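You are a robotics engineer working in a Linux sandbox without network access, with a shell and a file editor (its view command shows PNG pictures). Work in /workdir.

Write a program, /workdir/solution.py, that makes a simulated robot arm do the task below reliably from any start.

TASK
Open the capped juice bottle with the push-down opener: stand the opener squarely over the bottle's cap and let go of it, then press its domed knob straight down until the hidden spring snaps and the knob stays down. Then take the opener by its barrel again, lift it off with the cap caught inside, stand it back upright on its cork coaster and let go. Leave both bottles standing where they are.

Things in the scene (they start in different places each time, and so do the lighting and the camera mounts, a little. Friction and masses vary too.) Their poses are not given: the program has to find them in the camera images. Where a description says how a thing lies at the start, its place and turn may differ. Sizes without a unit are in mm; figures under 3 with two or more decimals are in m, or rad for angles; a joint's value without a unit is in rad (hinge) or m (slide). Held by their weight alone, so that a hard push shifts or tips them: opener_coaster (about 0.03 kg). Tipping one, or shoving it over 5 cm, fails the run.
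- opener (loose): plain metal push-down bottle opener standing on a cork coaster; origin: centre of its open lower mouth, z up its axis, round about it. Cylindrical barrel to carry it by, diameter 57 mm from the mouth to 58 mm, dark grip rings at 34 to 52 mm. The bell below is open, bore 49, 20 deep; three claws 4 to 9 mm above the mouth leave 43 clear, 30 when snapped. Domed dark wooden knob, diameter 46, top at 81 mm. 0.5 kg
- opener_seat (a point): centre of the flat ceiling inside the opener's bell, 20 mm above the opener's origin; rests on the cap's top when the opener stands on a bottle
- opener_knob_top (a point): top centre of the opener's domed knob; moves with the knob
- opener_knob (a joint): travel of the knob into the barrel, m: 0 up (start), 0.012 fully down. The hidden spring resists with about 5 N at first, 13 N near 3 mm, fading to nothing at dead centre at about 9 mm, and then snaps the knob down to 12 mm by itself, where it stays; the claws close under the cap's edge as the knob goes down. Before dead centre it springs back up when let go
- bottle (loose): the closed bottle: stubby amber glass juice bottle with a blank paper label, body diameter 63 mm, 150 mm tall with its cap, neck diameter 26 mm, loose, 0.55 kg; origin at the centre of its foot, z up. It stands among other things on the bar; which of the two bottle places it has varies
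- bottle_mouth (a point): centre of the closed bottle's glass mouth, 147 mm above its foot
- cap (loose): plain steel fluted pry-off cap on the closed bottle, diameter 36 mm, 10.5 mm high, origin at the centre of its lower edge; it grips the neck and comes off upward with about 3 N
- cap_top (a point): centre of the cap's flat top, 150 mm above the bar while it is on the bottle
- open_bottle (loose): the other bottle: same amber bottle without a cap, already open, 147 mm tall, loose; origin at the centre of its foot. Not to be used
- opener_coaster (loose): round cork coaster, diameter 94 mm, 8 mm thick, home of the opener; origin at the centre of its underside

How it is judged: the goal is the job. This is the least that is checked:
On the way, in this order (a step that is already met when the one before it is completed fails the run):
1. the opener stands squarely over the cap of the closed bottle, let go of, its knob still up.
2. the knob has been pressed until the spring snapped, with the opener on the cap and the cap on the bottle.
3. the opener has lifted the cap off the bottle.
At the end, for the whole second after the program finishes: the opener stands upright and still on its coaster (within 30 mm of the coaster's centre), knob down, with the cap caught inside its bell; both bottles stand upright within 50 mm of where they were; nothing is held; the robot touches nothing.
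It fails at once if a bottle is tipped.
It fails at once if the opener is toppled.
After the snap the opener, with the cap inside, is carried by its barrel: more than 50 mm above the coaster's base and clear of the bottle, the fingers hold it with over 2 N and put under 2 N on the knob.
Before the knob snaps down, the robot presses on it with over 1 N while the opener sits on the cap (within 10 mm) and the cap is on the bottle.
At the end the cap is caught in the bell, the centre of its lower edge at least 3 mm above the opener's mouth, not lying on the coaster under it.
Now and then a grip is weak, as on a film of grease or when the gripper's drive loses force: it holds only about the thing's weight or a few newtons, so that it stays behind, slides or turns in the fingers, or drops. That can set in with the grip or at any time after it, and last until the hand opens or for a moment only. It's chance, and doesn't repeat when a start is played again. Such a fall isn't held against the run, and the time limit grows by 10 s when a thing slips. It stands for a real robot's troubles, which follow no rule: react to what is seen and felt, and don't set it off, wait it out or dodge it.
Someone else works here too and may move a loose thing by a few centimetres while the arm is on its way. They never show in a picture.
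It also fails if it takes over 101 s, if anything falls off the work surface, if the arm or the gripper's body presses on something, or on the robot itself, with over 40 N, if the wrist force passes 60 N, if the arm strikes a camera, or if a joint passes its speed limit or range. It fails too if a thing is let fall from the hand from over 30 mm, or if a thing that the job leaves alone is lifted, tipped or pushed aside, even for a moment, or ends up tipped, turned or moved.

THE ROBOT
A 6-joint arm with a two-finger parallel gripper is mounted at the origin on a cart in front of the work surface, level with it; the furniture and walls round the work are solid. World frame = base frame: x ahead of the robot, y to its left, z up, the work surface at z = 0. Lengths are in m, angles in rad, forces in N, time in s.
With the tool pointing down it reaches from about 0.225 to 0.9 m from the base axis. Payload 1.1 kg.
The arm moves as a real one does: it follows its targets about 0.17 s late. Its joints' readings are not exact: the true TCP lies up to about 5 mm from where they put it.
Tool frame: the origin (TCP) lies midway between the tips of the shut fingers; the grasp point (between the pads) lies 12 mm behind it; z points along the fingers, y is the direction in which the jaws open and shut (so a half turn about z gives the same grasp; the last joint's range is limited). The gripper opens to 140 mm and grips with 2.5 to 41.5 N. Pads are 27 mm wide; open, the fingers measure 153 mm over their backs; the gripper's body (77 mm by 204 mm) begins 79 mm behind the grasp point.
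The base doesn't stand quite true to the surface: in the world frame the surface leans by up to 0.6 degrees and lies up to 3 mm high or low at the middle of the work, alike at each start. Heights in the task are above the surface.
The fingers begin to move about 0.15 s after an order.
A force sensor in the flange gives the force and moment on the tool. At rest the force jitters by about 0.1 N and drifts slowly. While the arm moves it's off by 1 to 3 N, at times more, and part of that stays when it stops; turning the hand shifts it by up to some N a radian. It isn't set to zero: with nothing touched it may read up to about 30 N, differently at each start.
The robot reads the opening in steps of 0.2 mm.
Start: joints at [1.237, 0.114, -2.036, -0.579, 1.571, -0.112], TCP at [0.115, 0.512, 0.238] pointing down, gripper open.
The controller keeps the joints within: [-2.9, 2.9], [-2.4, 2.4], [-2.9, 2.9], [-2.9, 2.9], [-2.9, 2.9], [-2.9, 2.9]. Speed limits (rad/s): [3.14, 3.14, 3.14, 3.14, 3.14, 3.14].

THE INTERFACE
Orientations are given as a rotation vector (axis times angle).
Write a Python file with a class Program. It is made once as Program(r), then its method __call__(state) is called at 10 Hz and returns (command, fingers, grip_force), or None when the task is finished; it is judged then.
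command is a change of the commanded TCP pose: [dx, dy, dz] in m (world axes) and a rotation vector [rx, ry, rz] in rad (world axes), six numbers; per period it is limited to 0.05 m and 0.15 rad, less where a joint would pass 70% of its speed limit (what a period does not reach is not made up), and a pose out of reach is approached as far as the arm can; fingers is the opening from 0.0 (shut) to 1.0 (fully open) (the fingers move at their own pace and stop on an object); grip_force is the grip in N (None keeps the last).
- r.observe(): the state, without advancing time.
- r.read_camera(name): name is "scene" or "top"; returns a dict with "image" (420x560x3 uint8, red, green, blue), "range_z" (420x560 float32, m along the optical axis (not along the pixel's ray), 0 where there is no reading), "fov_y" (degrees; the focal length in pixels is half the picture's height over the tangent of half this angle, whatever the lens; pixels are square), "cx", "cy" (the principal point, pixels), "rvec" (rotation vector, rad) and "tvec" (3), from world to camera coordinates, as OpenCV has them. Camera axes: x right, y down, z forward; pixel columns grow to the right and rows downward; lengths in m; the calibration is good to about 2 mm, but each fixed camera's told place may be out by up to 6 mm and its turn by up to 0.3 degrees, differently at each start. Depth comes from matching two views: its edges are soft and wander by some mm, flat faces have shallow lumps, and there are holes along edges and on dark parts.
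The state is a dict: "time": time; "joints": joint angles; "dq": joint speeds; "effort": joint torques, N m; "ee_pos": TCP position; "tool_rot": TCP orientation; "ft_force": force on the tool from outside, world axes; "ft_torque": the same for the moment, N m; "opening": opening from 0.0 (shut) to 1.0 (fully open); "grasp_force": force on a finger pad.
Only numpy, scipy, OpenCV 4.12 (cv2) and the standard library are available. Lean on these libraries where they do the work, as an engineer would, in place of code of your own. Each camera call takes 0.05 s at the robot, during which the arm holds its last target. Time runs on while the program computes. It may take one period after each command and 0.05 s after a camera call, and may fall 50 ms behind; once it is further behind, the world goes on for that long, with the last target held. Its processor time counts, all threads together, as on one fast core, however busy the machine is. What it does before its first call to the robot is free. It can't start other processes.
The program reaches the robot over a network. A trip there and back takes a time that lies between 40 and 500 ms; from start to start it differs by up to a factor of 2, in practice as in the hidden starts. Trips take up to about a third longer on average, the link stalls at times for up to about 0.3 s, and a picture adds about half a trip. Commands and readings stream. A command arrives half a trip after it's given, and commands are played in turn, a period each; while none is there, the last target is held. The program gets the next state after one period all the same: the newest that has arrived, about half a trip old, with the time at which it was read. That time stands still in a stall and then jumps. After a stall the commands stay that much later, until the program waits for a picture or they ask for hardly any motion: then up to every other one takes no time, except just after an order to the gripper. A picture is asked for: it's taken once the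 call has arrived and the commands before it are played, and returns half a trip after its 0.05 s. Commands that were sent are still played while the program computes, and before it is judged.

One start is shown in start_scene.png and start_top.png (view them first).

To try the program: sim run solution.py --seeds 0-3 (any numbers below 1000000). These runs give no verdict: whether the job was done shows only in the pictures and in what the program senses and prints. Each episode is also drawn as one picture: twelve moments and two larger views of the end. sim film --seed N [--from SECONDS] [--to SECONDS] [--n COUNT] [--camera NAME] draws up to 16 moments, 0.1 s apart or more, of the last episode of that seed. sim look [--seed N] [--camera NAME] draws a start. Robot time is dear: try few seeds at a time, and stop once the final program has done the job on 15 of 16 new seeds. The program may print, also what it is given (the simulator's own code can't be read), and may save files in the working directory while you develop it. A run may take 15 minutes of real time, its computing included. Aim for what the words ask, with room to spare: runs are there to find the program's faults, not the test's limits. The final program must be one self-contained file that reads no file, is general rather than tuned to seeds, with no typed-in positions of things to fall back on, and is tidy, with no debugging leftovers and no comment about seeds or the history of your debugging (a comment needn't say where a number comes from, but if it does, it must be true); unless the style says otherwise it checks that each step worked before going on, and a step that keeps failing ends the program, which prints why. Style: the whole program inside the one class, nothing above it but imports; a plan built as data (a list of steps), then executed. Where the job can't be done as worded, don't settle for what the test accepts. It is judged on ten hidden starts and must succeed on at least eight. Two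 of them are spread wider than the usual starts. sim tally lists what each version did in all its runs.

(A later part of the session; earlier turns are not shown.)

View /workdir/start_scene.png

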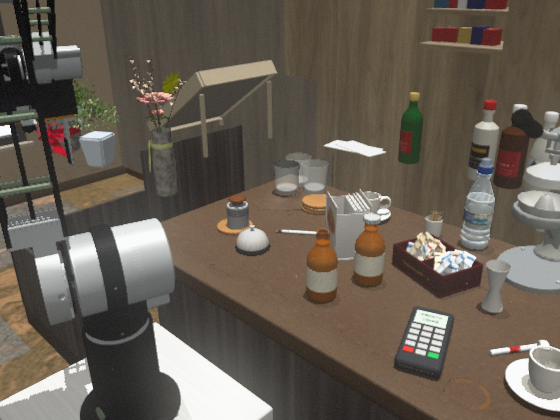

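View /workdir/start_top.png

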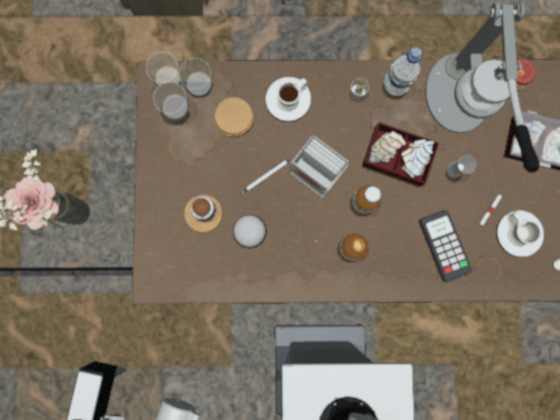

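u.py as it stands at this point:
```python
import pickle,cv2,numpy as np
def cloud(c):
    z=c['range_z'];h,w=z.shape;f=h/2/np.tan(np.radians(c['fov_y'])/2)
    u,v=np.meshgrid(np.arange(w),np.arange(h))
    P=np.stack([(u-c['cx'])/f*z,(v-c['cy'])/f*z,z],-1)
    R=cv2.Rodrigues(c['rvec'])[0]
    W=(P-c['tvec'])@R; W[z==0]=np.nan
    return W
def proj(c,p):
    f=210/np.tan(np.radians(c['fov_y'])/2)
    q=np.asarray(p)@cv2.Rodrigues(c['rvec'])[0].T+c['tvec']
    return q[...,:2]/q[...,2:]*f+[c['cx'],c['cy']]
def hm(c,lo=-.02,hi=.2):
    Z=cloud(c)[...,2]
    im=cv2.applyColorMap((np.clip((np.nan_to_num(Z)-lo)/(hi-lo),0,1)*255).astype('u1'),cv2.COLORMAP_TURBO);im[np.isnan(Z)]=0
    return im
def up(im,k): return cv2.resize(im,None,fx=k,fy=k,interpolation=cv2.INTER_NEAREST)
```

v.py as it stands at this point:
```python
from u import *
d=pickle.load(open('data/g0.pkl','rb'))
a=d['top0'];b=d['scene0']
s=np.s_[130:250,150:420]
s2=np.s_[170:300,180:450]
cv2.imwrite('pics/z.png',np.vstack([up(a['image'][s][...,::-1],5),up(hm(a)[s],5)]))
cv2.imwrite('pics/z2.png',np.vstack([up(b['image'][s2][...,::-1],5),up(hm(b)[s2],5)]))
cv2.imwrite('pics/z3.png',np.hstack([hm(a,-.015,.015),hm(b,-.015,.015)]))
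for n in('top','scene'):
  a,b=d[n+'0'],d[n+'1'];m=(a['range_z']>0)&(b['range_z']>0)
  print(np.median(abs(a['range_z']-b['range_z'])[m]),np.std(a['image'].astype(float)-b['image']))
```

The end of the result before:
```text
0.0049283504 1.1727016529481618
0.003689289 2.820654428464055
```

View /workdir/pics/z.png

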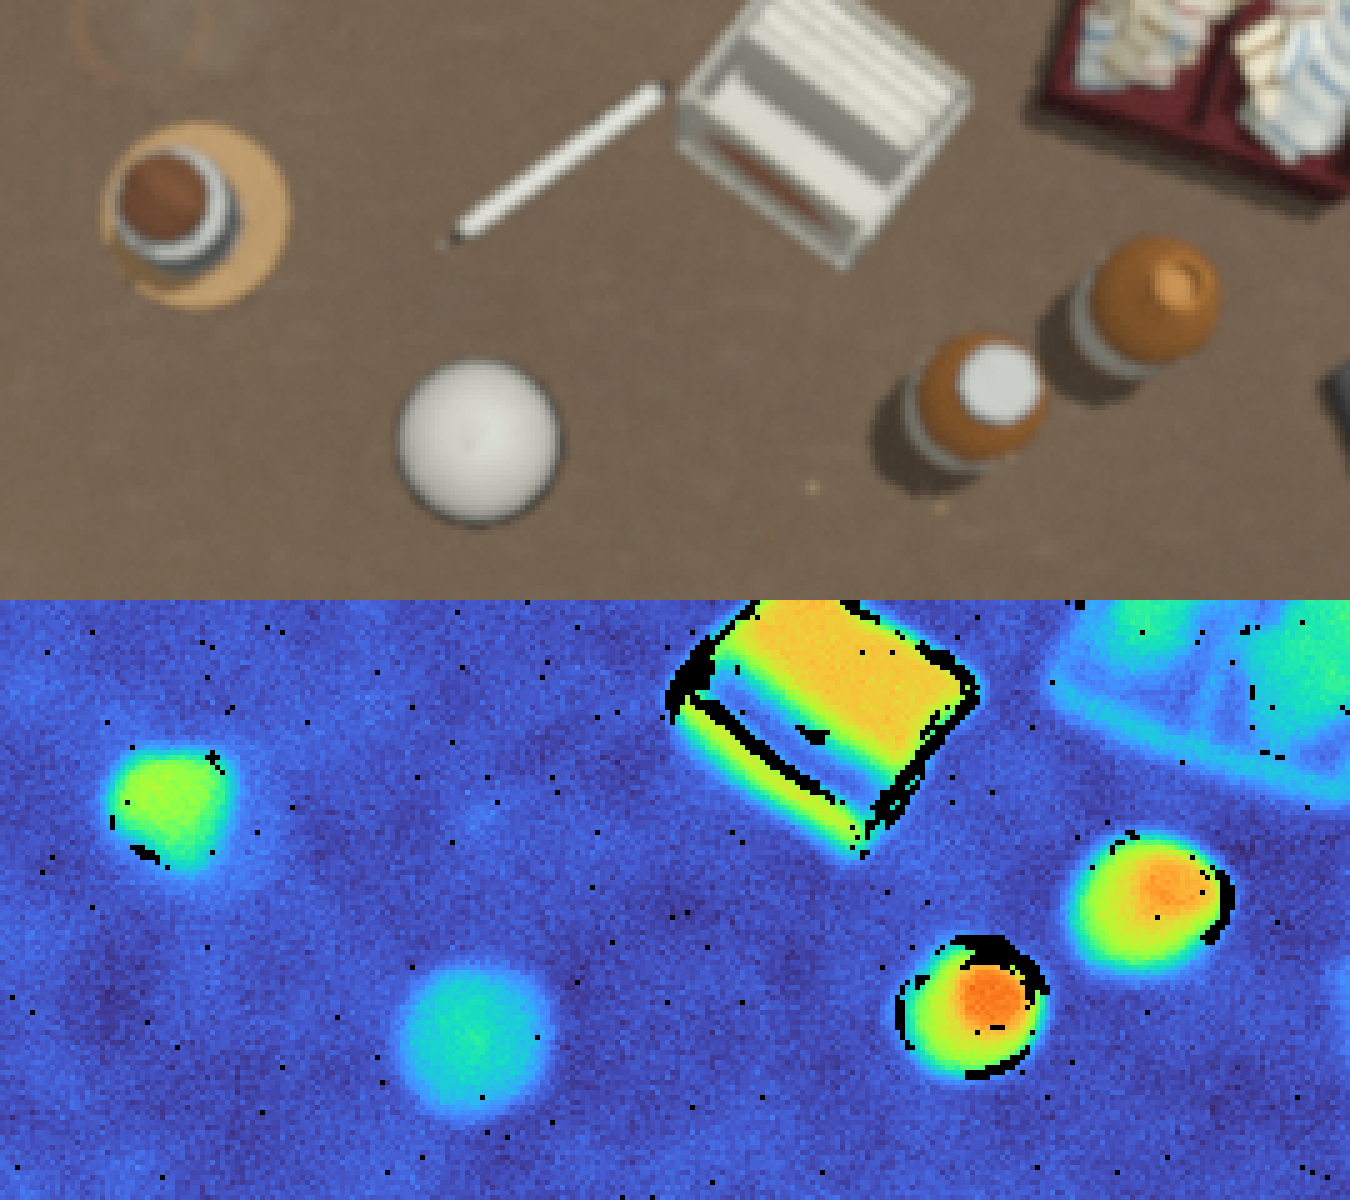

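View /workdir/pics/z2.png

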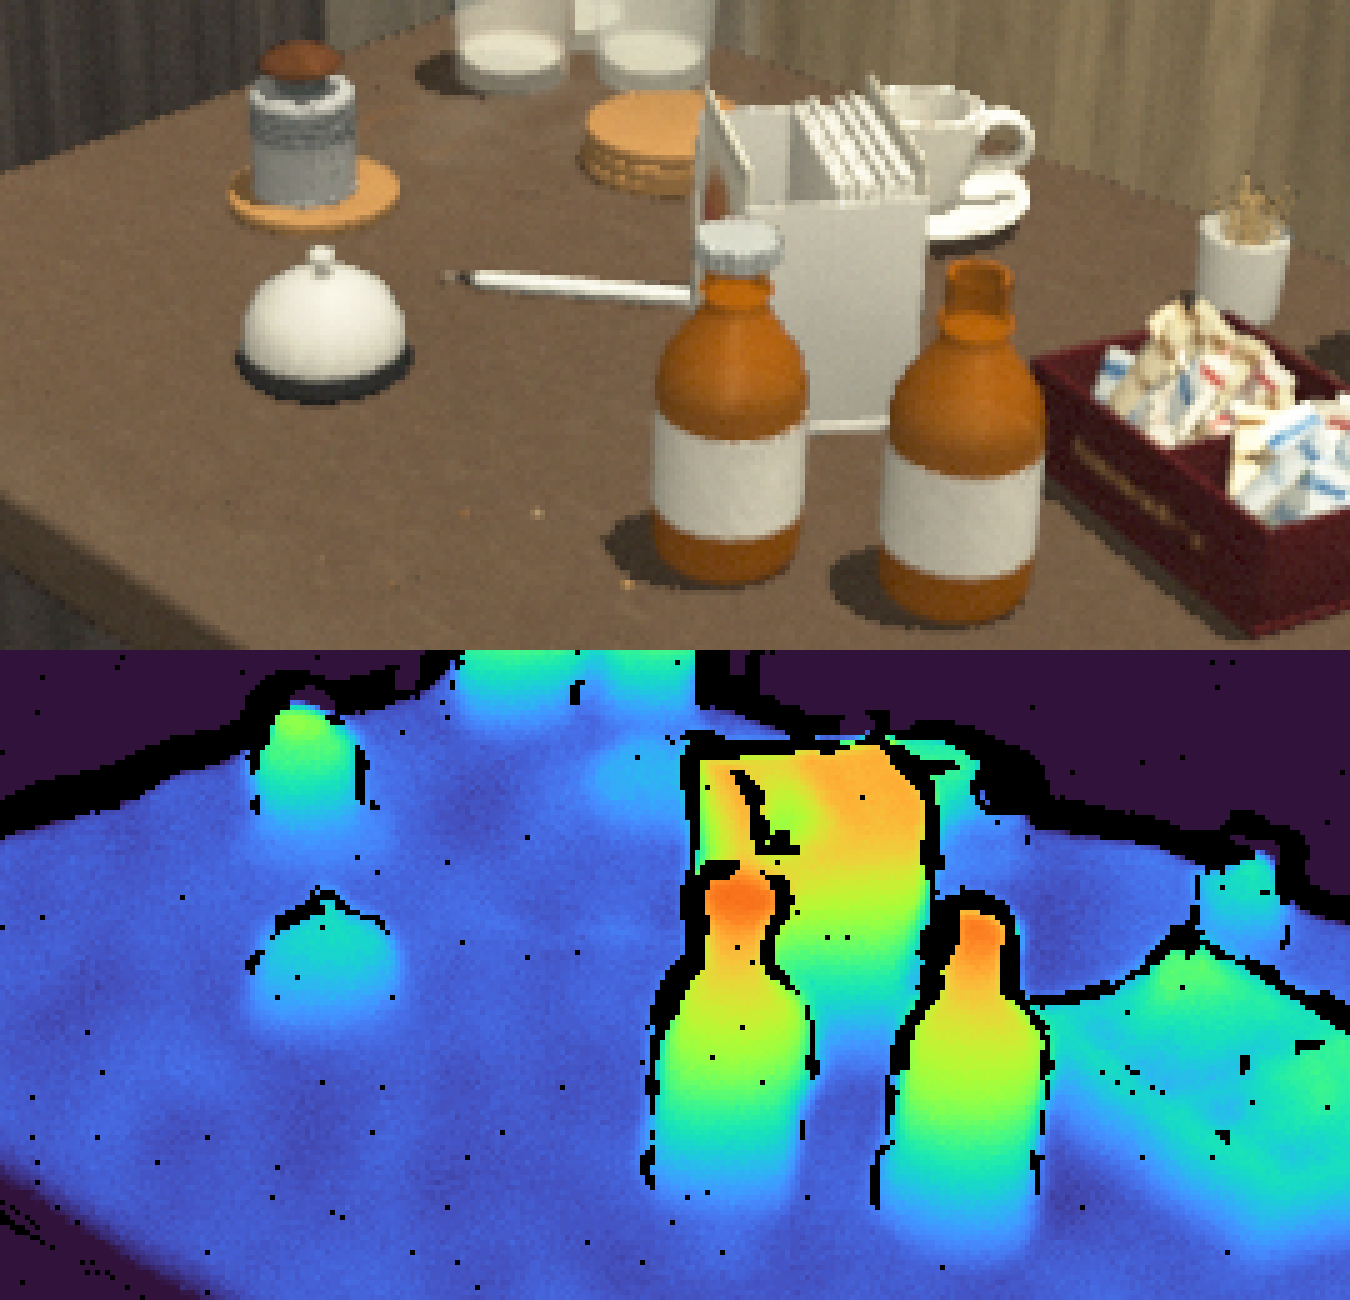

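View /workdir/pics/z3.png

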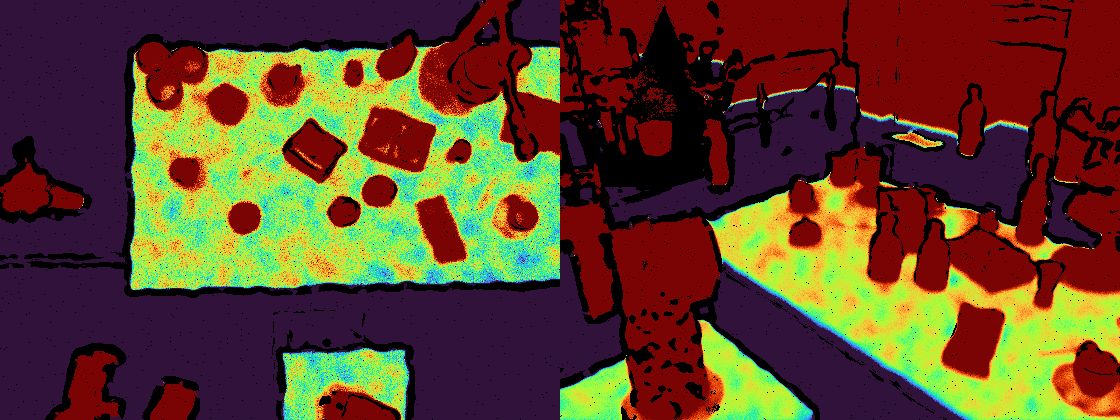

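```bash
cd /workdir; cat > e1.py <<'E'
import numpy as np, pickle
from scipy.spatial.transform import Rotation as Rot
class Program:
    def __init__(s, r):
        s.r=r; s.g=s.main(); s.log=[]; s.pics=[]; s.f=1.0
    def __call__(s, st):
        s.st=st
        c=next(s.g,None)
        s.log.append((st,None if c is None else (s.p.copy(),s.R.as_rotvec(),s.f)))
        if c is None: pickle.dump((s.log,s.pics),open('data/e1.pkl','wb'))
        return c
    def ori(s,yaw,tilt):
        return Rot.from_euler('z',yaw)*Rot.from_euler('y',-tilt)*Rot.from_euler('x',np.pi)
    def move(s,p,R,v=.25,w=.9):
        p0=s.p.copy();R0=s.R;d=np.array(p)-p0;rv=(R*R0.inv()).as_rotvec()
        n=int(np.ceil(10*1.57*max(np.linalg.norm(d)/v,np.linalg.norm(rv)/w,.2)))
        a=np.diff((1-np.cos(np.linspace(0,np.pi,n+1)))/2)
        for k in a:
            s.p=s.p+d*k;s.R=Rot.from_rotvec(rv*k)*s.R
            yield np.r_[d*k,rv*k],s.f,20
    def wait(s,n):
        for i in range(n): yield np.zeros(6),s.f,20
    def pic(s):
        yield from s.wait(8)
        s.pics.append((s.st,s.r.read_camera('top'),s.r.read_camera('scene')))
        print(s.st['time'],(s.st['ee_pos']-s.p).round(4),s.st['joints'].round(2),s.st['ft_force'].round(2),s.st['ft_torque'].round(3))
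    def main(s):
        s.p=s.st['ee_pos'].copy();s.R=Rot.from_rotvec(s.st['tool_rot'])
        yield from s.pic()
        T=np.radians(55)
        yield from s.move([.45,.38,.25],s.ori(.7,T)); yield from s.pic()
        yield from s.move([.45,.38,.14],s.ori(.7,T)); yield from s.pic()
        s.f=.45
        yield from s.wait(10); yield from s.pic()
        yield from s.move([.45,.38,.25],s.ori(.7,T))
        yield from s.move([.42,.0,.23],s.ori(0,T)); yield from s.pic()
        s.f=0
        yield from s.move([.42,.0,.26],s.ori(0,0)); yield from s.pic()
        yield from s.move([.42,.0,.24],s.ori(0,0),v=.01); yield from s.pic()
        yield from s.move([.42,.0,.26],s.ori(.6,0.2)); yield from s.pic()
E
sim run e1.py --seeds 0; ls pics
cat > v.py <<'E'
from u import *
log,P=pickle.load(open('data/e1.pkl','rb'))
cv2.imwrite('pics/z.png',np.vstack([np.hstack([P[i][k]['image'][...,::-1] for i in (2,4,5)]) for k in(1,2)]))
E
python3 v.py
```

View /workdir/pics/z.png

```text
seed 0: ran (24.81 s)
  peaks (forces smoothed over 0.04 s; joint_speed as a share of its limit): {'wrist_N': 0.79, 'joint_speed': 0.7}
  printed:
    0.7167 [-0.  0.  0.] [ 1.24  0.11 -2.04 -0.58  1.57 -0.11] [  8.1   15.65 -26.08] [ 0.422 -0.498 -0.16 ]
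    4.3583 [-0.      0.0003  0.0003] [ 0.55  0.51 -2.39 -2.28  1.69 -0.08] [  9.06  13.39 -22.31] [-0.743  0.664 -0.028]
    6.3333 [0.0001 0.0002 0.0006] [ 0.55  0.87 -2.35 -2.6   1.69 -0.08] [  9.48  13.18 -22.04] [-0.743  0.639 -0.033]
    8.6167 [0.0001 0.0002 0.0001] [ 0.55  0.87 -2.35 -2.6   1.69 -0.08] [  9.33  13.13 -21.88] [-0.742  0.634 -0.035]
    12.9833 [0.0001 0.0003 0.0002] [-0.26  0.64 -2.85 -2.86  1.78 -0.15] [ 10.53  11.54 -21.82] [-0.034  1.052  0.24 ]
    15.95 [ 0.0007  0.     -0.0013] [-0.14 -0.17 -2.26 -0.55  1.57 -0.14] [ 11.99  11.33 -26.57] [ 0.113 -0.307 -0.068]
    20.4417 [ 0.0009  0.     -0.0012] [-0.14 -0.14 -2.3  -0.61  1.57 -0.14] [ 12.28  11.49 -25.64] [ 0.122 -0.329 -0.075]
    22.9083 [ 0.0009  0.0001 -0.0013] [-0.23 -0.22 -2.37 -0.74  1.74 -0.82] [ 10.98  14.3  -25.5 ] [ 0.005 -0.174 -0.107]
seed 0 drawn, picture: /workdir/pics/film_9_0.png
1 run
film_9_0.png
scene_all.png
top_all.png
z.png
z2.png
z3.png
```

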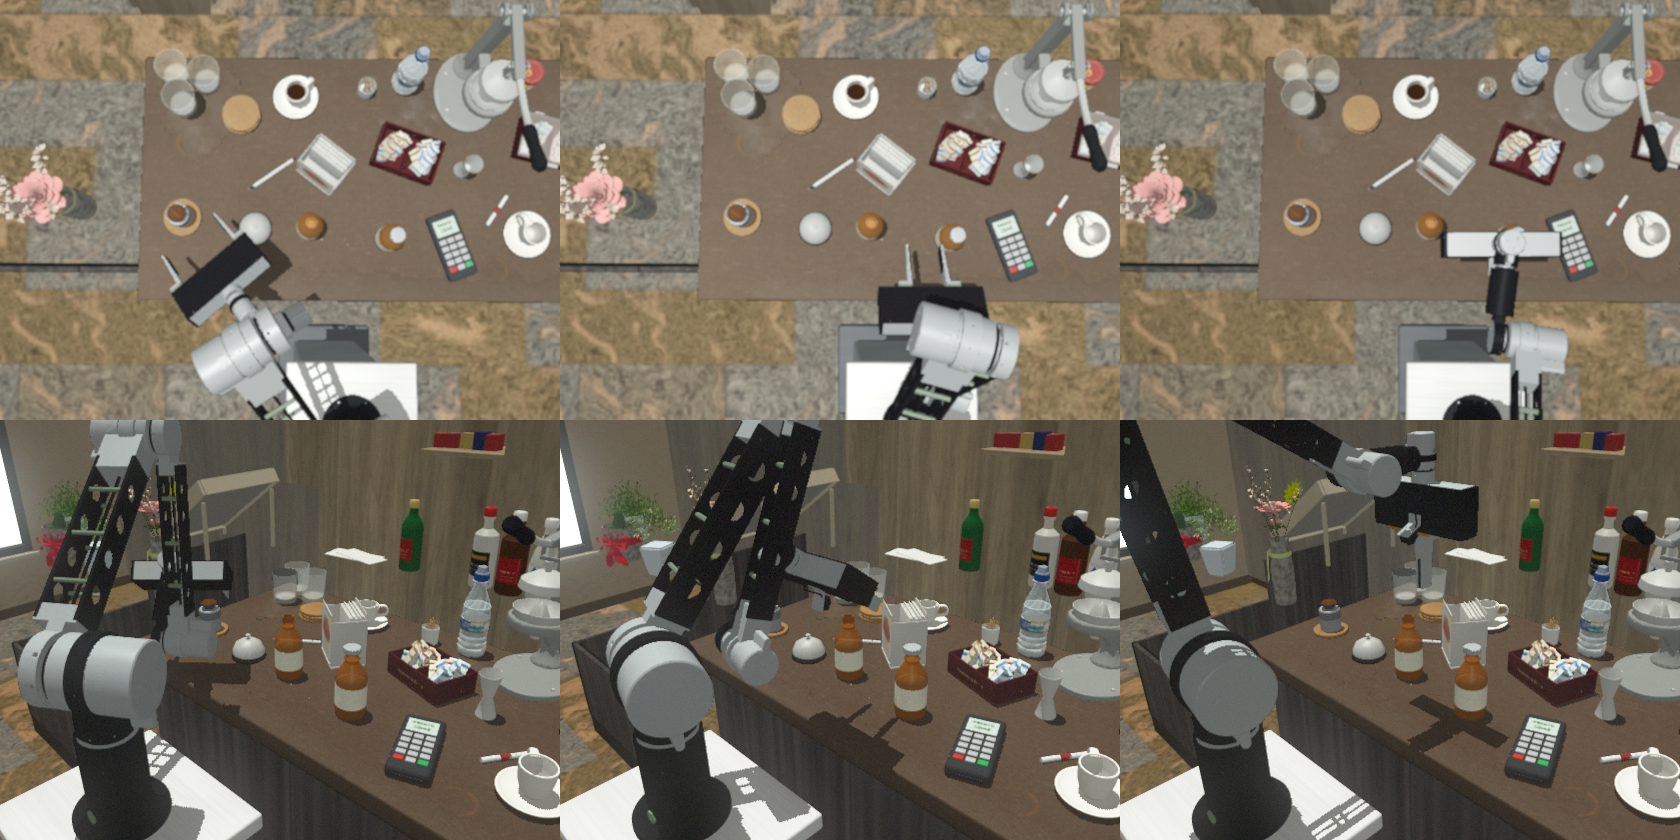

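```bash
cd /workdir; cat > kin.py <<'E'
from u import *
from scipy.spatial.transform import Rotation as Rot
from scipy.optimize import least_squares
def fk(q,x,full=False):
    d1,a2,a3,off,d5,d6,e1,e2,e3,e4=x
    Rz=Rot.from_euler('z',q[0]);p=[Rz.apply([e1,0,d1])]
    R=Rz*Rot.from_euler('y',q[1]);p.append(p[-1]+R.apply([e2,0,a2]))
    R=R*Rot.from_euler('y',-q[2]);p.append(p[-1]+R.apply([e3,off,a3]))
    R=R*Rot.from_euler('y',q[3]);p.append(p[-1]+R.apply([e4,0,d5]))
    R=R*Rot.from_euler('z',S*(q[4]-np.pi/2))*Rot.from_euler('y',np.pi/2)*Rot.from_euler('z',q[5]+np.pi)
    p.append(p[-1]+R.apply([0,0,d6]))
    return (p if full else p[-1]),R
S=1
if __name__=='__main__':
  log,P=pickle.load(open('data/e1.pkl','rb'))
  L=[l[0] for l in log[::3]]
  for S in(-1,1):
    print(S,max((fk(s['joints'],np.zeros(10))[1].inv()*Rot.from_rotvec(s['tool_rot'])).magnitude() for s in L))
    r=least_squares(lambda x:np.concatenate([fk(s['joints'],x)[0]-s['ee_pos'] for s in L]),np.ones(10)*.1)
    print(r.x.round(4),abs(r.fun).max())
  for s,c in log[:-1]:
    if 12.5<s['time']<21: print(round(s['time'],2),c[0].round(4),(s['ee_pos']-c[0]).round(4),s['ft_force'].round(2),s['ft_torque'].round(3),round(s['opening'],3),s['grasp_force'])
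E
python3 kin.py
```

```text
-1 0.42136106001455925
[ 0.2562  0.4419  0.3893  0.0588  0.1557 -0.2318 -0.0086  0.0023  0.0055
  0.4707] 0.005436088891095259
1 1.0417510070937507e-15
[ 0.2455  0.4367  0.3802  0.0587  0.1538  0.233  -0.     -0.     -0.
  0.    ] 2.459041303914944e-10
12.58 [0.42 0.   0.23] [0.0001 0.0006 0.0003] [ 10.61  11.62 -22.08] [-0.023  1.047  0.242] 0.451 0.0
12.68 [0.42 0.   0.23] [0.0001 0.0005 0.0003] [ 10.55  11.59 -22.17] [-0.035  1.054  0.248] 0.451 0.0
12.78 [0.42 0.   0.23] [0.0001 0.0004 0.0002] [ 10.45  11.64 -21.9 ] [-0.023  1.058  0.242] 0.451 0.0
12.88 [0.42 0.   0.23] [0.0001 0.0004 0.0002] [ 10.56  11.68 -21.91] [-0.03   1.052  0.252] 0.451 0.0
12.98 [0.42   0.     0.2303] [ 0.0001  0.0003 -0.0001] [ 10.53  11.54 -21.82] [-0.034  1.052  0.24 ] 0.451 0.0
13.56 [0.42  0.    0.231] [ 0.0001  0.0002 -0.0009] [ 10.47  11.36 -21.84] [-0.026  1.054  0.237] 0.451 0.0
13.66 [0.42   0.     0.2322] [ 0.0001  0.0002 -0.0021] [ 10.75  11.43 -22.  ] [-0.027  1.049  0.245] 0.451 0.0
13.76 [0.42   0.     0.2339] [ 0.      0.0001 -0.0045] [ 10.59  11.47 -22.12] [-0.037  1.054  0.239] 0.433 0.0
13.86 [0.42  0.    0.236] [-0.0001 -0.0005 -0.0073] [  9.86  11.42 -21.97] [-0.015  1.028  0.231] 0.305 0.0
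13.95 [0.42   0.     0.2383] [-0.0005 -0.0006 -0.0098] [  9.11  11.42 -21.95] [-0.006  1.028  0.23 ] 0.166 0.0
14.05 [0.42   0.     0.2409] [-0.0003 -0.0008 -0.0116] [ 10.02  11.93 -22.53] [0.009 0.967 0.221] 0.032 0.0
14.14 [0.42   0.     0.2436] [-0.     -0.0008 -0.0127] [ 10.67  11.88 -23.24] [0.015 0.924 0.209] 0.004 0.0
14.26 [0.42   0.     0.2464] [ 0.0005 -0.0008 -0.0127] [ 10.73  10.83 -23.74] [0.028 0.824 0.195] 0.003 0.0
14.37 [0.42   0.     0.2491] [ 0.001  -0.0009 -0.0131] [ 10.57  11.17 -23.35] [0.036 0.735 0.161] 0.003 0.0
14.46 [0.42   0.     0.2517] [ 0.0013 -0.001  -0.0138] [ 11.08  10.84 -24.04] [0.044 0.647 0.139] 0.003 0.0
14.55 [0.42  0.    0.254] [ 0.0016 -0.001  -0.0139] [ 11.58  11.12 -24.34] [0.059 0.541 0.115] 0.003 0.0
14.65 [0.42   0.     0.2561] [ 0.0017 -0.0009 -0.013 ] [ 11.23  10.74 -24.19] [0.076 0.395 0.09 ] 0.003 0.0
14.76 [0.42   0.     0.2578] [ 0.0016 -0.0009 -0.0115] [ 11.58  11.11 -24.46] [0.089 0.24  0.051] 0.003 0.0
14.86 [0.42  0.    0.259] [ 0.0013 -0.0008 -0.0101] [ 11.09  10.62 -25.84] [0.105 0.113 0.032] 0.003 0.0
14.96 [0.42   0.     0.2597] [ 0.0009 -0.0008 -0.0083] [ 11.46  11.05 -24.88] [ 0.118 -0.009 -0.004] 0.003 0.0
15.05 [0.42 0.   0.26] [ 0.0007 -0.0007 -0.0062] [ 11.52  10.42 -24.88] [ 0.086 -0.105 -0.026] 0.003 0.0
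15.15 [0.42 0.   0.26] [ 0.0004 -0.0007 -0.0045] [ 11.06  11.59 -26.15] [ 0.1   -0.172 -0.044] 0.003 0.0
15.26 [0.42 0.   0.26] [ 0.0003 -0.0007 -0.0032] [ 11.91  11.   -26.47] [ 0.111 -0.264 -0.061] 0.003 0.0
15.36 [0.42 0.   0.26] [ 0.0002 -0.0007 -0.0025] [ 12.26  10.68 -26.76] [ 0.102 -0.295 -0.066] 0.003 0.0
15.45 [0.42 0.   0.26] [ 0.0002 -0.0006 -0.0021] [ 12.17  11.31 -26.38] [ 0.101 -0.31  -0.077] 0.003 0.0
15.56 [0.42 0.   0.26] [ 0.0003 -0.0003 -0.0018] [ 11.65  10.52 -26.51] [ 0.1   -0.305 -0.071] 0.003 0.0
15.64 [0.42 0.   0.26] [ 0.0004 -0.0002 -0.0016] [ 12.15  10.76 -26.65] [ 0.108 -0.324 -0.083] 0.003 0.0
15.75 [0.42 0.   0.26] [ 0.0005 -0.0001 -0.0015] [ 12.29  10.88 -26.73] [ 0.092 -0.32  -0.075] 0.003 0.0
15.86 [0.42 0.   0.26] [ 0.0007  0.     -0.0014] [ 11.92  11.06 -26.66] [ 0.118 -0.315 -0.073] 0.003 0.0
15.95 [0.42 0.   0.26] [ 0.0007  0.     -0.0013] [ 11.99  11.33 -26.57] [ 0.113 -0.307 -0.068] 0.003 0.0
16.52 [0.42   0.     0.2598] [ 0.0009  0.     -0.0011] [ 11.8   11.36 -26.4 ] [ 0.116 -0.316 -0.074] 0.003 0.0
16.62 [0.42   0.     0.2596] [ 0.0009  0.     -0.0008] [ 11.89  11.2  -26.54] [ 0.11  -0.307 -0.085] 0.003 0.0
16.73 [0.42   0.     0.2592] [ 0.0009  0.     -0.0005] [ 11.93  11.33 -26.7 ] [ 0.109 -0.317 -0.081] 0.003 0.0
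16.83 [0.42   0.     0.2588] [ 0.0009  0.     -0.0001] [ 11.81  11.31 -26.66] [ 0.116 -0.319 -0.079] 0.003 0.0
16.93 [0.42   0.     0.2583] [0.0009 0.     0.0003] [ 12.15  11.03 -26.45] [ 0.11  -0.311 -0.08 ] 0.003 0.0
17.02 [0.42   0.     0.2577] [0.0009 0.     0.0007] [ 12.01  11.17 -26.48] [ 0.109 -0.321 -0.08 ] 0.003 0.0
17.12 [0.42   0.     0.2571] [ 0.0013 -0.      0.0014] [ 11.95  11.14 -25.87] [ 0.114 -0.318 -0.073] 0.003 0.0
17.24 [0.42   0.     0.2563] [ 0.0012 -0.      0.0016] [ 11.98  11.02 -26.13] [ 0.115 -0.319 -0.072] 0.003 0.0
17.32 [0.42   0.     0.2556] [0.0011 0.     0.0018] [ 11.92  10.96 -26.29] [ 0.105 -0.312 -0.084] 0.003 0.0
17.43 [0.42   0.     0.2547] [0.001  0.     0.0019] [ 11.76  10.86 -26.4 ] [ 0.111 -0.306 -0.083] 0.003 0.0
17.53 [0.42   0.     0.2538] [0.0009 0.     0.0019] [ 11.93  10.81 -26.9 ] [ 0.085 -0.311 -0.067] 0.003 0.0
17.64 [0.42   0.     0.2529] [0.0009 0.     0.002 ] [ 11.98  10.95 -26.56] [ 0.096 -0.308 -0.075] 0.003 0.0
17.73 [0.42  0.    0.252] [0.0009 0.     0.0022] [ 11.52  11.21 -26.45] [ 0.109 -0.292 -0.079] 0.003 0.0
17.83 [0.42  0.    0.251] [0.0009 0.     0.0024] [ 11.6   11.45 -26.08] [ 0.115 -0.306 -0.094] 0.003 0.0
17.93 [0.42 0.   0.25] [0.0009 0.     0.0024] [ 11.87  11.46 -25.69] [ 0.111 -0.316 -0.079] 0.003 0.0
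18.03 [0.42  0.    0.249] [0.0009 0.     0.0025] [ 11.99  11.11 -25.59] [ 0.119 -0.323 -0.078] 0.003 0.0
18.13 [0.42  0.    0.248] [0.0009 0.     0.0025] [ 11.81  11.27 -25.64] [ 0.122 -0.323 -0.081] 0.003 0.0
18.23 [0.42   0.     0.2471] [0.0009 0.     0.0025] [ 11.72  10.59 -26.  ] [ 0.11  -0.315 -0.069] 0.003 0.0
18.33 [0.42   0.     0.2462] [0.0009 0.     0.0025] [ 12.22  10.69 -25.68] [ 0.105 -0.323 -0.07 ] 0.003 0.0
18.42 [0.42   0.     0.2453] [0.0009 0.     0.0026] [ 11.77  10.95 -25.68] [ 0.114 -0.313 -0.082] 0.003 0.0
18.53 [0.42   0.     0.2444] [0.0009 0.     0.0023] [ 11.97  10.93 -25.23] [ 0.123 -0.323 -0.064] 0.003 0.0
18.64 [0.42   0.     0.2437] [0.0009 0.     0.0021] [ 11.61  11.23 -25.62] [ 0.124 -0.316 -0.079] 0.003 0.0
18.73 [0.42   0.     0.2429] [0.0009 0.     0.0021] [ 11.75  11.27 -25.81] [ 0.115 -0.308 -0.072] 0.003 0.0
18.83 [0.42   0.     0.2423] [0.0009 0.     0.0018] [ 11.7   11.68 -25.72] [ 0.115 -0.315 -0.083] 0.003 0.0
18.93 [0.42   0.     0.2417] [0.0009 0.     0.0016] [ 12.26  11.1  -26.1 ] [ 0.101 -0.329 -0.091] 0.003 0.0
19.03 [0.42   0.     0.2412] [0.0009 0.     0.0013] [ 12.    10.88 -25.91] [ 0.103 -0.319 -0.079] 0.003 0.0
19.13 [0.42   0.     0.2408] [0.0009 0.     0.001 ] [ 12.19  10.86 -25.75] [ 0.12  -0.325 -0.075] 0.003 0.0
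19.23 [0.42   0.     0.2404] [0.0009 0.     0.0006] [ 11.87  11.54 -25.52] [ 0.115 -0.31  -0.071] 0.003 0.0
19.33 [0.42   0.     0.2402] [0.0009 0.     0.0003] [ 11.65  11.1  -26.36] [ 0.112 -0.317 -0.077] 0.003 0.0
19.43 [0.42 0.   0.24] [ 0.0009  0.     -0.0001] [ 11.84  11.31 -25.8 ] [ 0.116 -0.316 -0.074] 0.003 0.0
19.52 [0.42 0.   0.24] [ 0.0009  0.     -0.0004] [ 12.19  10.91 -25.9 ] [ 0.109 -0.317 -0.077] 0.003 0.0
19.62 [0.42 0.   0.24] [ 0.0009  0.     -0.0007] [ 12.28  11.52 -25.87] [ 0.13  -0.317 -0.084] 0.003 0.0
19.73 [0.42 0.   0.24] [ 0.0009  0.     -0.001 ] [ 12.04  11.36 -25.59] [ 0.129 -0.325 -0.079] 0.003 0.0
19.83 [0.42 0.   0.24] [ 0.0009  0.     -0.0012] [ 12.08  11.38 -25.68] [ 0.122 -0.329 -0.079] 0.003 0.0
19.93 [0.42 0.   0.24] [ 0.0009  0.     -0.0012] [ 12.05  11.54 -25.91] [ 0.13  -0.321 -0.067] 0.003 0.0
20.04 [0.42 0.   0.24] [ 0.0009  0.     -0.0012] [ 12.06  11.36 -25.44] [ 0.12  -0.326 -0.082] 0.003 0.0
20.14 [0.42 0.   0.24] [ 0.0009  0.     -0.0012] [ 11.97  11.12 -25.53] [ 0.122 -0.319 -0.077] 0.003 0.0
20.23 [0.42 0.   0.24] [ 0.0009  0.     -0.0012] [ 12.22  11.27 -25.71] [ 0.124 -0.311 -0.073] 0.003 0.0
20.33 [0.42 0.   0.24] [ 0.0009  0.     -0.0012] [ 12.09  11.43 -25.54] [ 0.125 -0.313 -0.066] 0.003 0.0
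20.44 [0.42   0.     0.2403] [ 0.0009  0.     -0.0016] [ 12.28  11.49 -25.64] [ 0.122 -0.329 -0.075] 0.003 0.0
```

```bash
cd /workdir; cat > v.py <<'E'
from kin import *
X=[0.2455,0.4367,0.3802,0.0587,0.1538,0.233,0,0,0,0]
def ori(h,t): return Rot.from_euler('z',h)*Rot.from_euler('y',-t)*Rot.from_euler('x',np.pi)
def ik(p,R,q0):
    r=least_squares(lambda q:np.r_[fk(q,X)[0]-p,.3*(fk(q,X)[1]*R.inv()).as_rotvec()],q0);return r.x,r.cost
np.set_printoptions(precision=2,suppress=True)
for p in([.36,.52,.05],[.58,.3,.05],[.36,.3,.05],[.6,.5,.05],[.36,-.1,.17],[.36,.15,.17],[.33,0,.25],[.55,0,.17]):
  az=np.arctan2(p[1],p[0])
  for psi in(-45,-70,-90,-110):
    q,c=ik(p,ori(az+np.radians(psi),np.radians(50)),[az,.2,-2.2,-.8,1.57,-np.radians(psi)])
    print(p,psi,q,c<1e-8,fk(q,X,True)[0][2],fk(q,X,True)[0][3])
log,P=pickle.load(open('data/e1.pkl','rb'))
W=cloud(P[0][1])
for n,(u_,v_) in dict(flower=(45,195),vase=(80,208),glass=(178,100),napkin=(325,160),bell=(255,228),stack=(241,114),wbottle=(420,52),lever=(536,160),edge=(146,250),front=(300,295)).items(): print(n,np.nanmedian(W[v_-2:v_+3,u_-2:u_+3].reshape(-1,3),0))
cv2.imwrite('pics/z.png',np.vstack([np.hstack([up(P[2][1]['image'][190:310,140:270,::-1],6),up(P[4][1]['image'][200:320,300:430,::-1],6)]),np.hstack([up(hm(P[2][1],0,.3)[190:310,140:270],6),up(P[5][2]['image'][60:180,240:370,::-1],6)])]))
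E
python3 v.py
```

View /workdir/pics/z.png

```text
[0.36, 0.52, 0.05] -45 [ 1.1   0.98 -2.08 -2.12  0.92  0.7 ] True [0.13 0.38 0.11] [0.18 0.49 0.2 ]
[0.36, 0.52, 0.05] -70 [ 1.15  0.85 -1.99 -1.46  0.71  1.32] True [0.13 0.43 0.17] [0.19 0.57 0.2 ]
[0.36, 0.52, 0.05] -90 [ 1.15  0.78 -1.82 -0.81  0.72  1.86] True [0.15 0.48 0.23] [0.21 0.62 0.2 ]
[0.36, 0.52, 0.05] -110 [ 1.12  0.8  -1.57 -0.28  0.84  2.28] True [0.2  0.55 0.28] [0.26 0.67 0.2 ]
[0.58, 0.3, 0.05] -45 [ 0.6   0.99 -2.02 -2.07  0.92  0.69] True [0.31 0.28 0.11] [0.41 0.35 0.2 ]
[0.58, 0.3, 0.05] -70 [ 0.66  0.87 -1.93 -1.42  0.71  1.31] True [0.33 0.33 0.17] [0.45 0.42 0.2 ]
[0.58, 0.3, 0.05] -90 [ 0.66  0.8  -1.75 -0.78  0.72  1.85] True [0.38 0.37 0.23] [0.5  0.46 0.2 ]
[0.58, 0.3, 0.05] -110 [ 0.63  0.83 -1.5  -0.25  0.83  2.27] True [0.45 0.4  0.28] [0.56 0.48 0.2 ]
[0.36, 0.3, 0.05] -45 [ 0.89  1.04 -2.49 -2.55  0.88  0.76] True [0.1  0.22 0.11] [0.18 0.32 0.2 ]
[0.36, 0.3, 0.05] -70 [ 0.95  0.76 -2.43 -1.72  0.7   1.43] True [0.12 0.27 0.18] [0.21 0.39 0.2 ]
[0.36, 0.3, 0.05] -90 [ 0.94  0.59 -2.27 -1.    0.73  1.94] True [0.16 0.32 0.24] [0.25 0.44 0.2 ]
[0.36, 0.3, 0.05] -110 [ 0.9   0.57 -2.06 -0.5   0.86  2.33] True [0.22 0.37 0.28] [0.3  0.47 0.2 ]
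[0.6, 0.5, 0.05] -45 [ 0.8   1.07 -1.64 -1.79  0.93  0.67] True [0.34 0.43 0.11] [0.42 0.52 0.2 ]
[0.6, 0.5, 0.05] -70 [ 0.84  1.01 -1.52 -1.2   0.72  1.27] True [0.35 0.48 0.16] [0.45 0.59 0.2 ]
[0.6, 0.5, 0.05] -90 [ 0.85  1.   -1.31 -0.56  0.71  1.8 ] True [0.39 0.52 0.23] [0.49 0.64 0.2 ]
[0.6, 0.5, 0.05] -110 [ 0.82  1.08 -0.97  0.02  0.82  2.25] True [0.45 0.57 0.27] [0.54 0.67 0.2 ]
[0.36, -0.1, 0.17] -45 [-0.01  0.6  -2.83 -2.4   0.85  0.84] True [0.14 0.06 0.24] [0.27 0.06 0.32]
[0.36, -0.1, 0.17] -70 [ 0.06  0.17 -2.64 -1.27  0.7   1.54] True [0.19 0.07 0.32] [0.35 0.08 0.32]
[0.36, -0.1, 0.17] -90 [ 0.03  0.1  -2.42 -0.61  0.75  2.02] True [0.26 0.07 0.37] [0.41 0.07 0.32]
[0.36, -0.1, 0.17] -110 [-0.03  0.16 -2.21 -0.21  0.88  2.38] True [0.34 0.05 0.4 ] [0.46 0.05 0.32]
[0.36, 0.15, 0.17] -45 [ 0.64  0.58 -2.78 -2.35  0.85  0.82] True [0.09 0.14 0.24] [0.19 0.22 0.32]
[0.36, 0.15, 0.17] -70 [ 0.71  0.21 -2.61 -1.29  0.7   1.51] True [0.12 0.18 0.31] [0.24 0.28 0.32]
[0.36, 0.15, 0.17] -90 [ 0.69  0.13 -2.39 -0.62  0.75  2.01] True [0.18 0.22 0.37] [0.29 0.31 0.32]
[0.36, 0.15, 0.17] -110 [ 0.63  0.19 -2.17 -0.21  0.88  2.37] True [0.25 0.25 0.4 ] [0.35 0.33 0.32]
[0.33, 0, 0.25] -45 [ 0.31 -0.09 -2.86 -1.7   0.82  0.89] True [0.08 0.09 0.33] [0.2  0.13 0.4 ]
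[0.33, 0, 0.25] -70 [ 0.37 -0.27 -2.6  -0.73  0.7   1.61] True [0.13 0.11 0.4 ] [0.27 0.17 0.4 ]
[0.33, 0, 0.25] -90 [ 0.34 -0.19 -2.37 -0.23  0.76  2.07] True [0.2  0.13 0.46] [0.33 0.18 0.4 ]
[0.33, 0, 0.25] -110 [ 0.27 -0.07 -2.18  0.07  0.9   2.4 ] True [0.27 0.13 0.49] [0.39 0.17 0.4 ]
[0.55, 0, 0.17] -45 [ 0.16  0.6  -2.37 -2.01  0.9   0.72] True [0.3  0.11 0.23] [0.42 0.13 0.32]
[0.55, 0, 0.17] -70 [ 0.22  0.46 -2.22 -1.27  0.71  1.37] True [0.34 0.14 0.3 ] [0.49 0.17 0.32]
[0.55, 0, 0.17] -90 [ 0.21  0.42 -2.01 -0.61  0.72  1.89] True [0.4  0.15 0.36] [0.55 0.18 0.32]
[0.55, 0, 0.17] -110 [ 0.18  0.48 -1.76 -0.13  0.85  2.3 ] True [0.48 0.14 0.4 ] [0.61 0.17 0.32]
flower [0.52 0.65 0.3 ]
vase [0.52 0.64 0.12]
glass [0.82 0.44 0.01]
napkin [0.64 0.07 0.1 ]
bell [0.48 0.24 0.05]
stack [0.78 0.28 0.02]
wbottle [ 0.86 -0.14  0.2 ]
lever [ 0.58 -0.29  0.4 ]
edge [ 0.43  0.52 -0.  ]
front [ 0.32  0.13 -0.  ]
```

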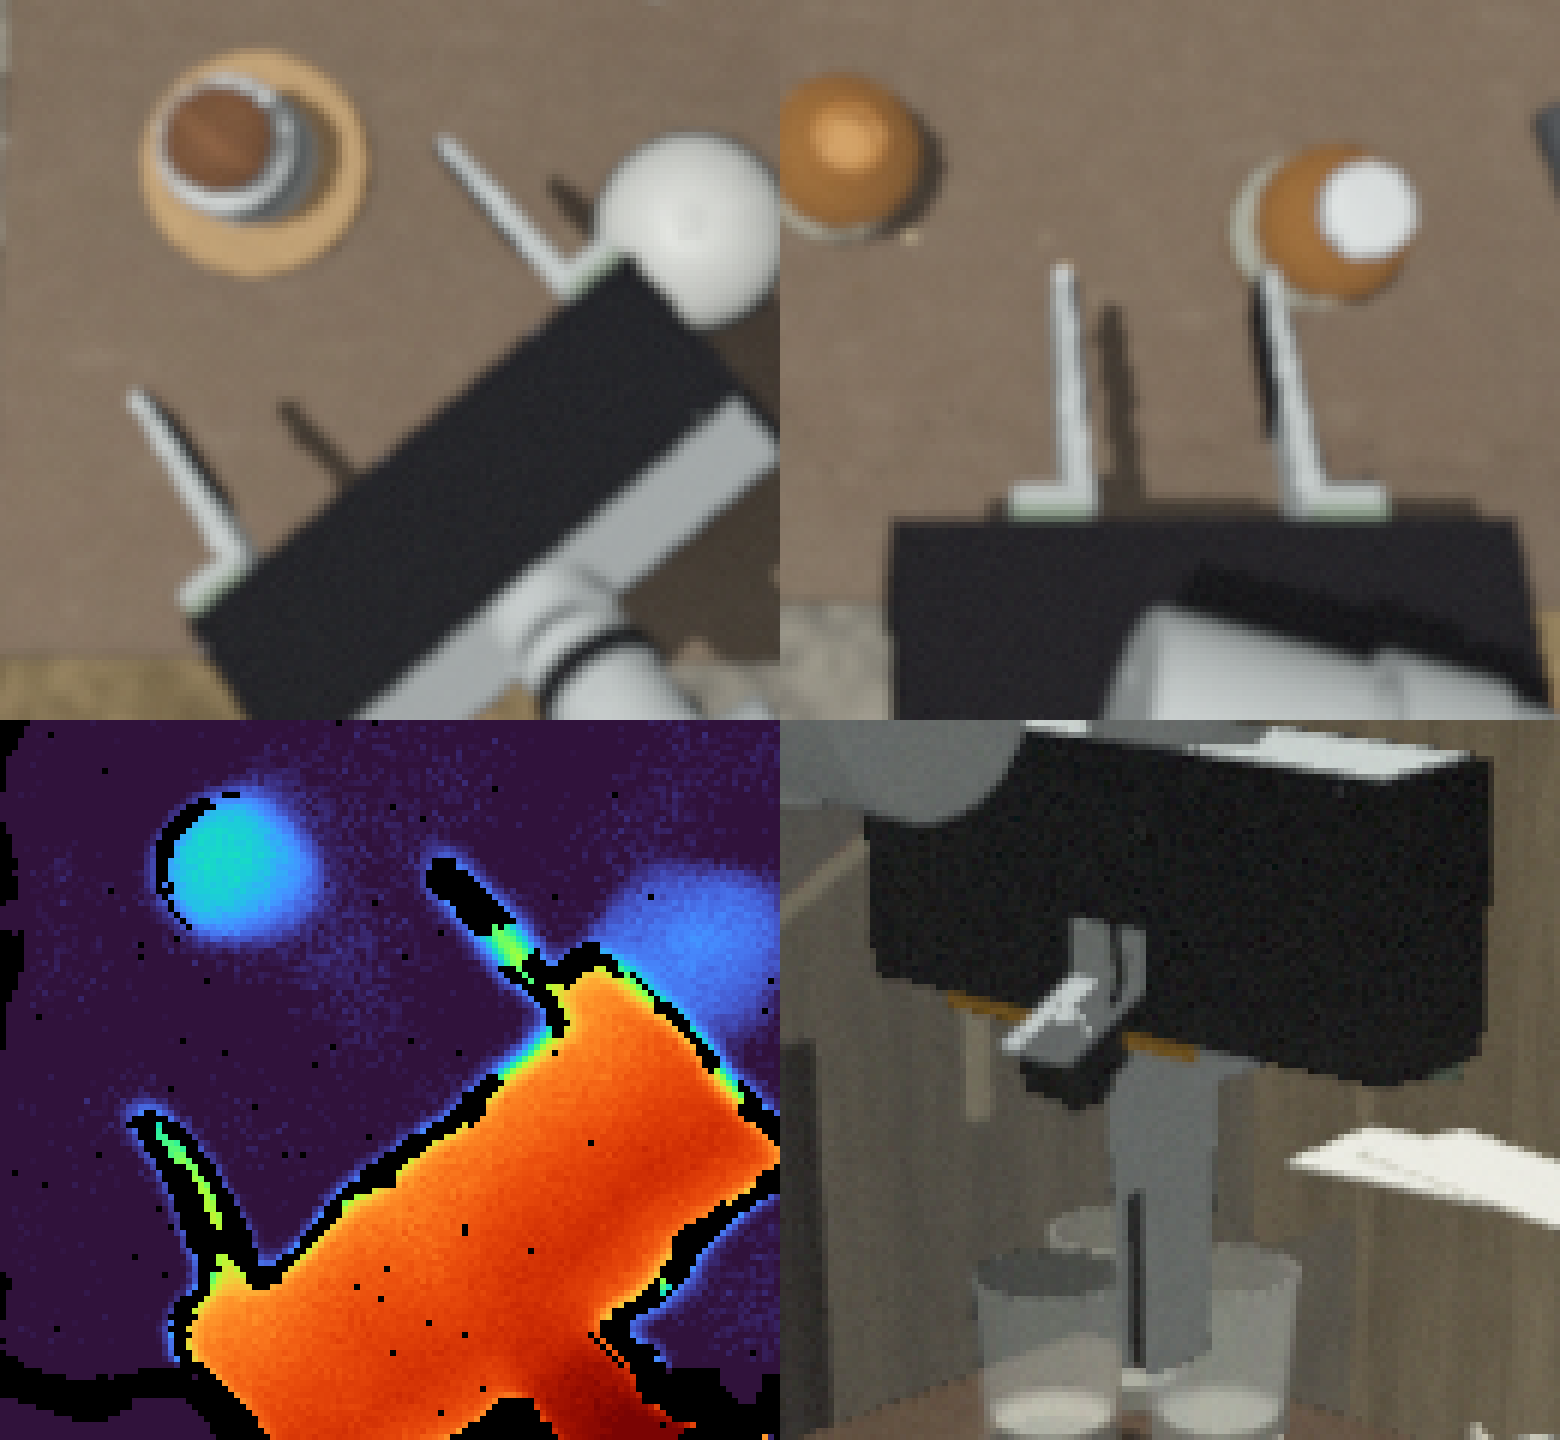

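```bash
cd /workdir; python3 - <<'E'
s=open('e1.py').read()
s=s[:s.index("        T=np.radians")].replace('e1.pkl','e2.pkl')+'''        s.f=0
        yield from s.move([.38,.3,.26],s.ori(.6,0))
        yield from s.move([.40,-.1,.26],s.ori(-.9,0)); yield from s.pic()
        yield from s.move([.40,-.1,.26],s.ori(.65,0)); yield from s.pic()
        s.f=.8
        yield from s.move([.44,.0,.23],s.ori(-1.4,np.pi/4)); yield from s.pic()
        yield from s.move([.44,.38,.23],s.ori(-.2,np.pi/4)); yield from s.pic()
        yield from s.move([.44,.38,.13],s.ori(-.2,np.pi/4)); yield from s.pic()
'''
open('e2.py','w').write(s)
E
sim run e2.py --seeds 1
cat > v.py <<'E'
from u import *
from scipy.spatial.transform import Rotation as Rot
log,P=pickle.load(open('data/e2.pkl','rb'))
out=[]
for i,k in((1,2),(2,2),(3,1),(3,2),(5,1),(5,2)):
    st=P[i][0];c=P[i][k];R=Rot.from_rotvec(st['tool_rot'])
    T=lambda x,y,z:proj(c,st['ee_pos']+R.apply(np.array([x,y,z])/1000))
    m=np.maximum(T(0,0,-80).astype(int)-70,0);K=4
    im=np.ascontiguousarray(up(c['image'][m[1]:m[1]+140,m[0]:m[0]+140,::-1],K))
    for a in range(-100,101,20):
      for z in range(-200,1,20):
        q=T(a,0,z) if i!=2 else T(-60,a,z)
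        if k==2 and i<3: cv2.circle(im,tuple(((q-m+.5)*K).astype(int)),2,(0,0,255) if a else (0,255,0),-1)
    if k==1:
      for y in(-59,59):
        for z in (0,-20,-40,-60,-80): cv2.circle(im,tuple(((T(13.5,y,z)-m+.5)*K).astype(int)),2,(0,0,255),-1)
    out.append(im)
cv2.imwrite('pics/z.png',np.vstack([np.hstack(out[:3]),np.hstack(out[3:])]))
E
python3 v.py
```

View /workdir/pics/z.png

```text
seed 1: ran (23.26 s)
  peaks (forces smoothed over 0.04 s; joint_speed as a share of its limit): {'wrist_N': 0.79, 'joint_speed': 0.35}
  printed:
    0.7417 [0. 0. 0.] [ 1.24  0.11 -2.04 -0.58  1.57 -0.11] [  2.37 -14.99  -6.55] [-0.177  0.042 -0.155]
    6.85 [0.0001 0.0003 0.0002] [-0.39 -0.18 -2.25 -0.5   1.57  0.51] [ -2.85 -11.39  -6.74] [ 0.011  0.05  -0.124]
    10.8833 [0.0002 0.0002 0.0002] [-0.39 -0.18 -2.25 -0.5   1.57 -1.04] [  0.69 -15.17  -6.69] [-0.134  0.101 -0.237]
    15.9083 [0.     0.0002 0.0001] [ 0.24  0.05 -2.33 -0.74  0.79  1.67] [-2.73 -9.4  -9.1 ] [ 0.697  0.044 -0.025]
    19.575 [0.0001 0.0001 0.0002] [ 0.86  0.37 -2.22 -1.48  0.91  0.9 ] [ -2.9  -14.44  -9.03] [ 0.266  0.595 -0.227]
    21.5 [0.0001 0.0003 0.0005] [ 0.86  0.64 -2.25 -1.77  0.91  0.9 ] [ -3.33 -13.98  -8.45] [ 0.25   0.59  -0.207]
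seed 1 drawn, picture: /workdir/pics/film_10_1.png
1 run
```

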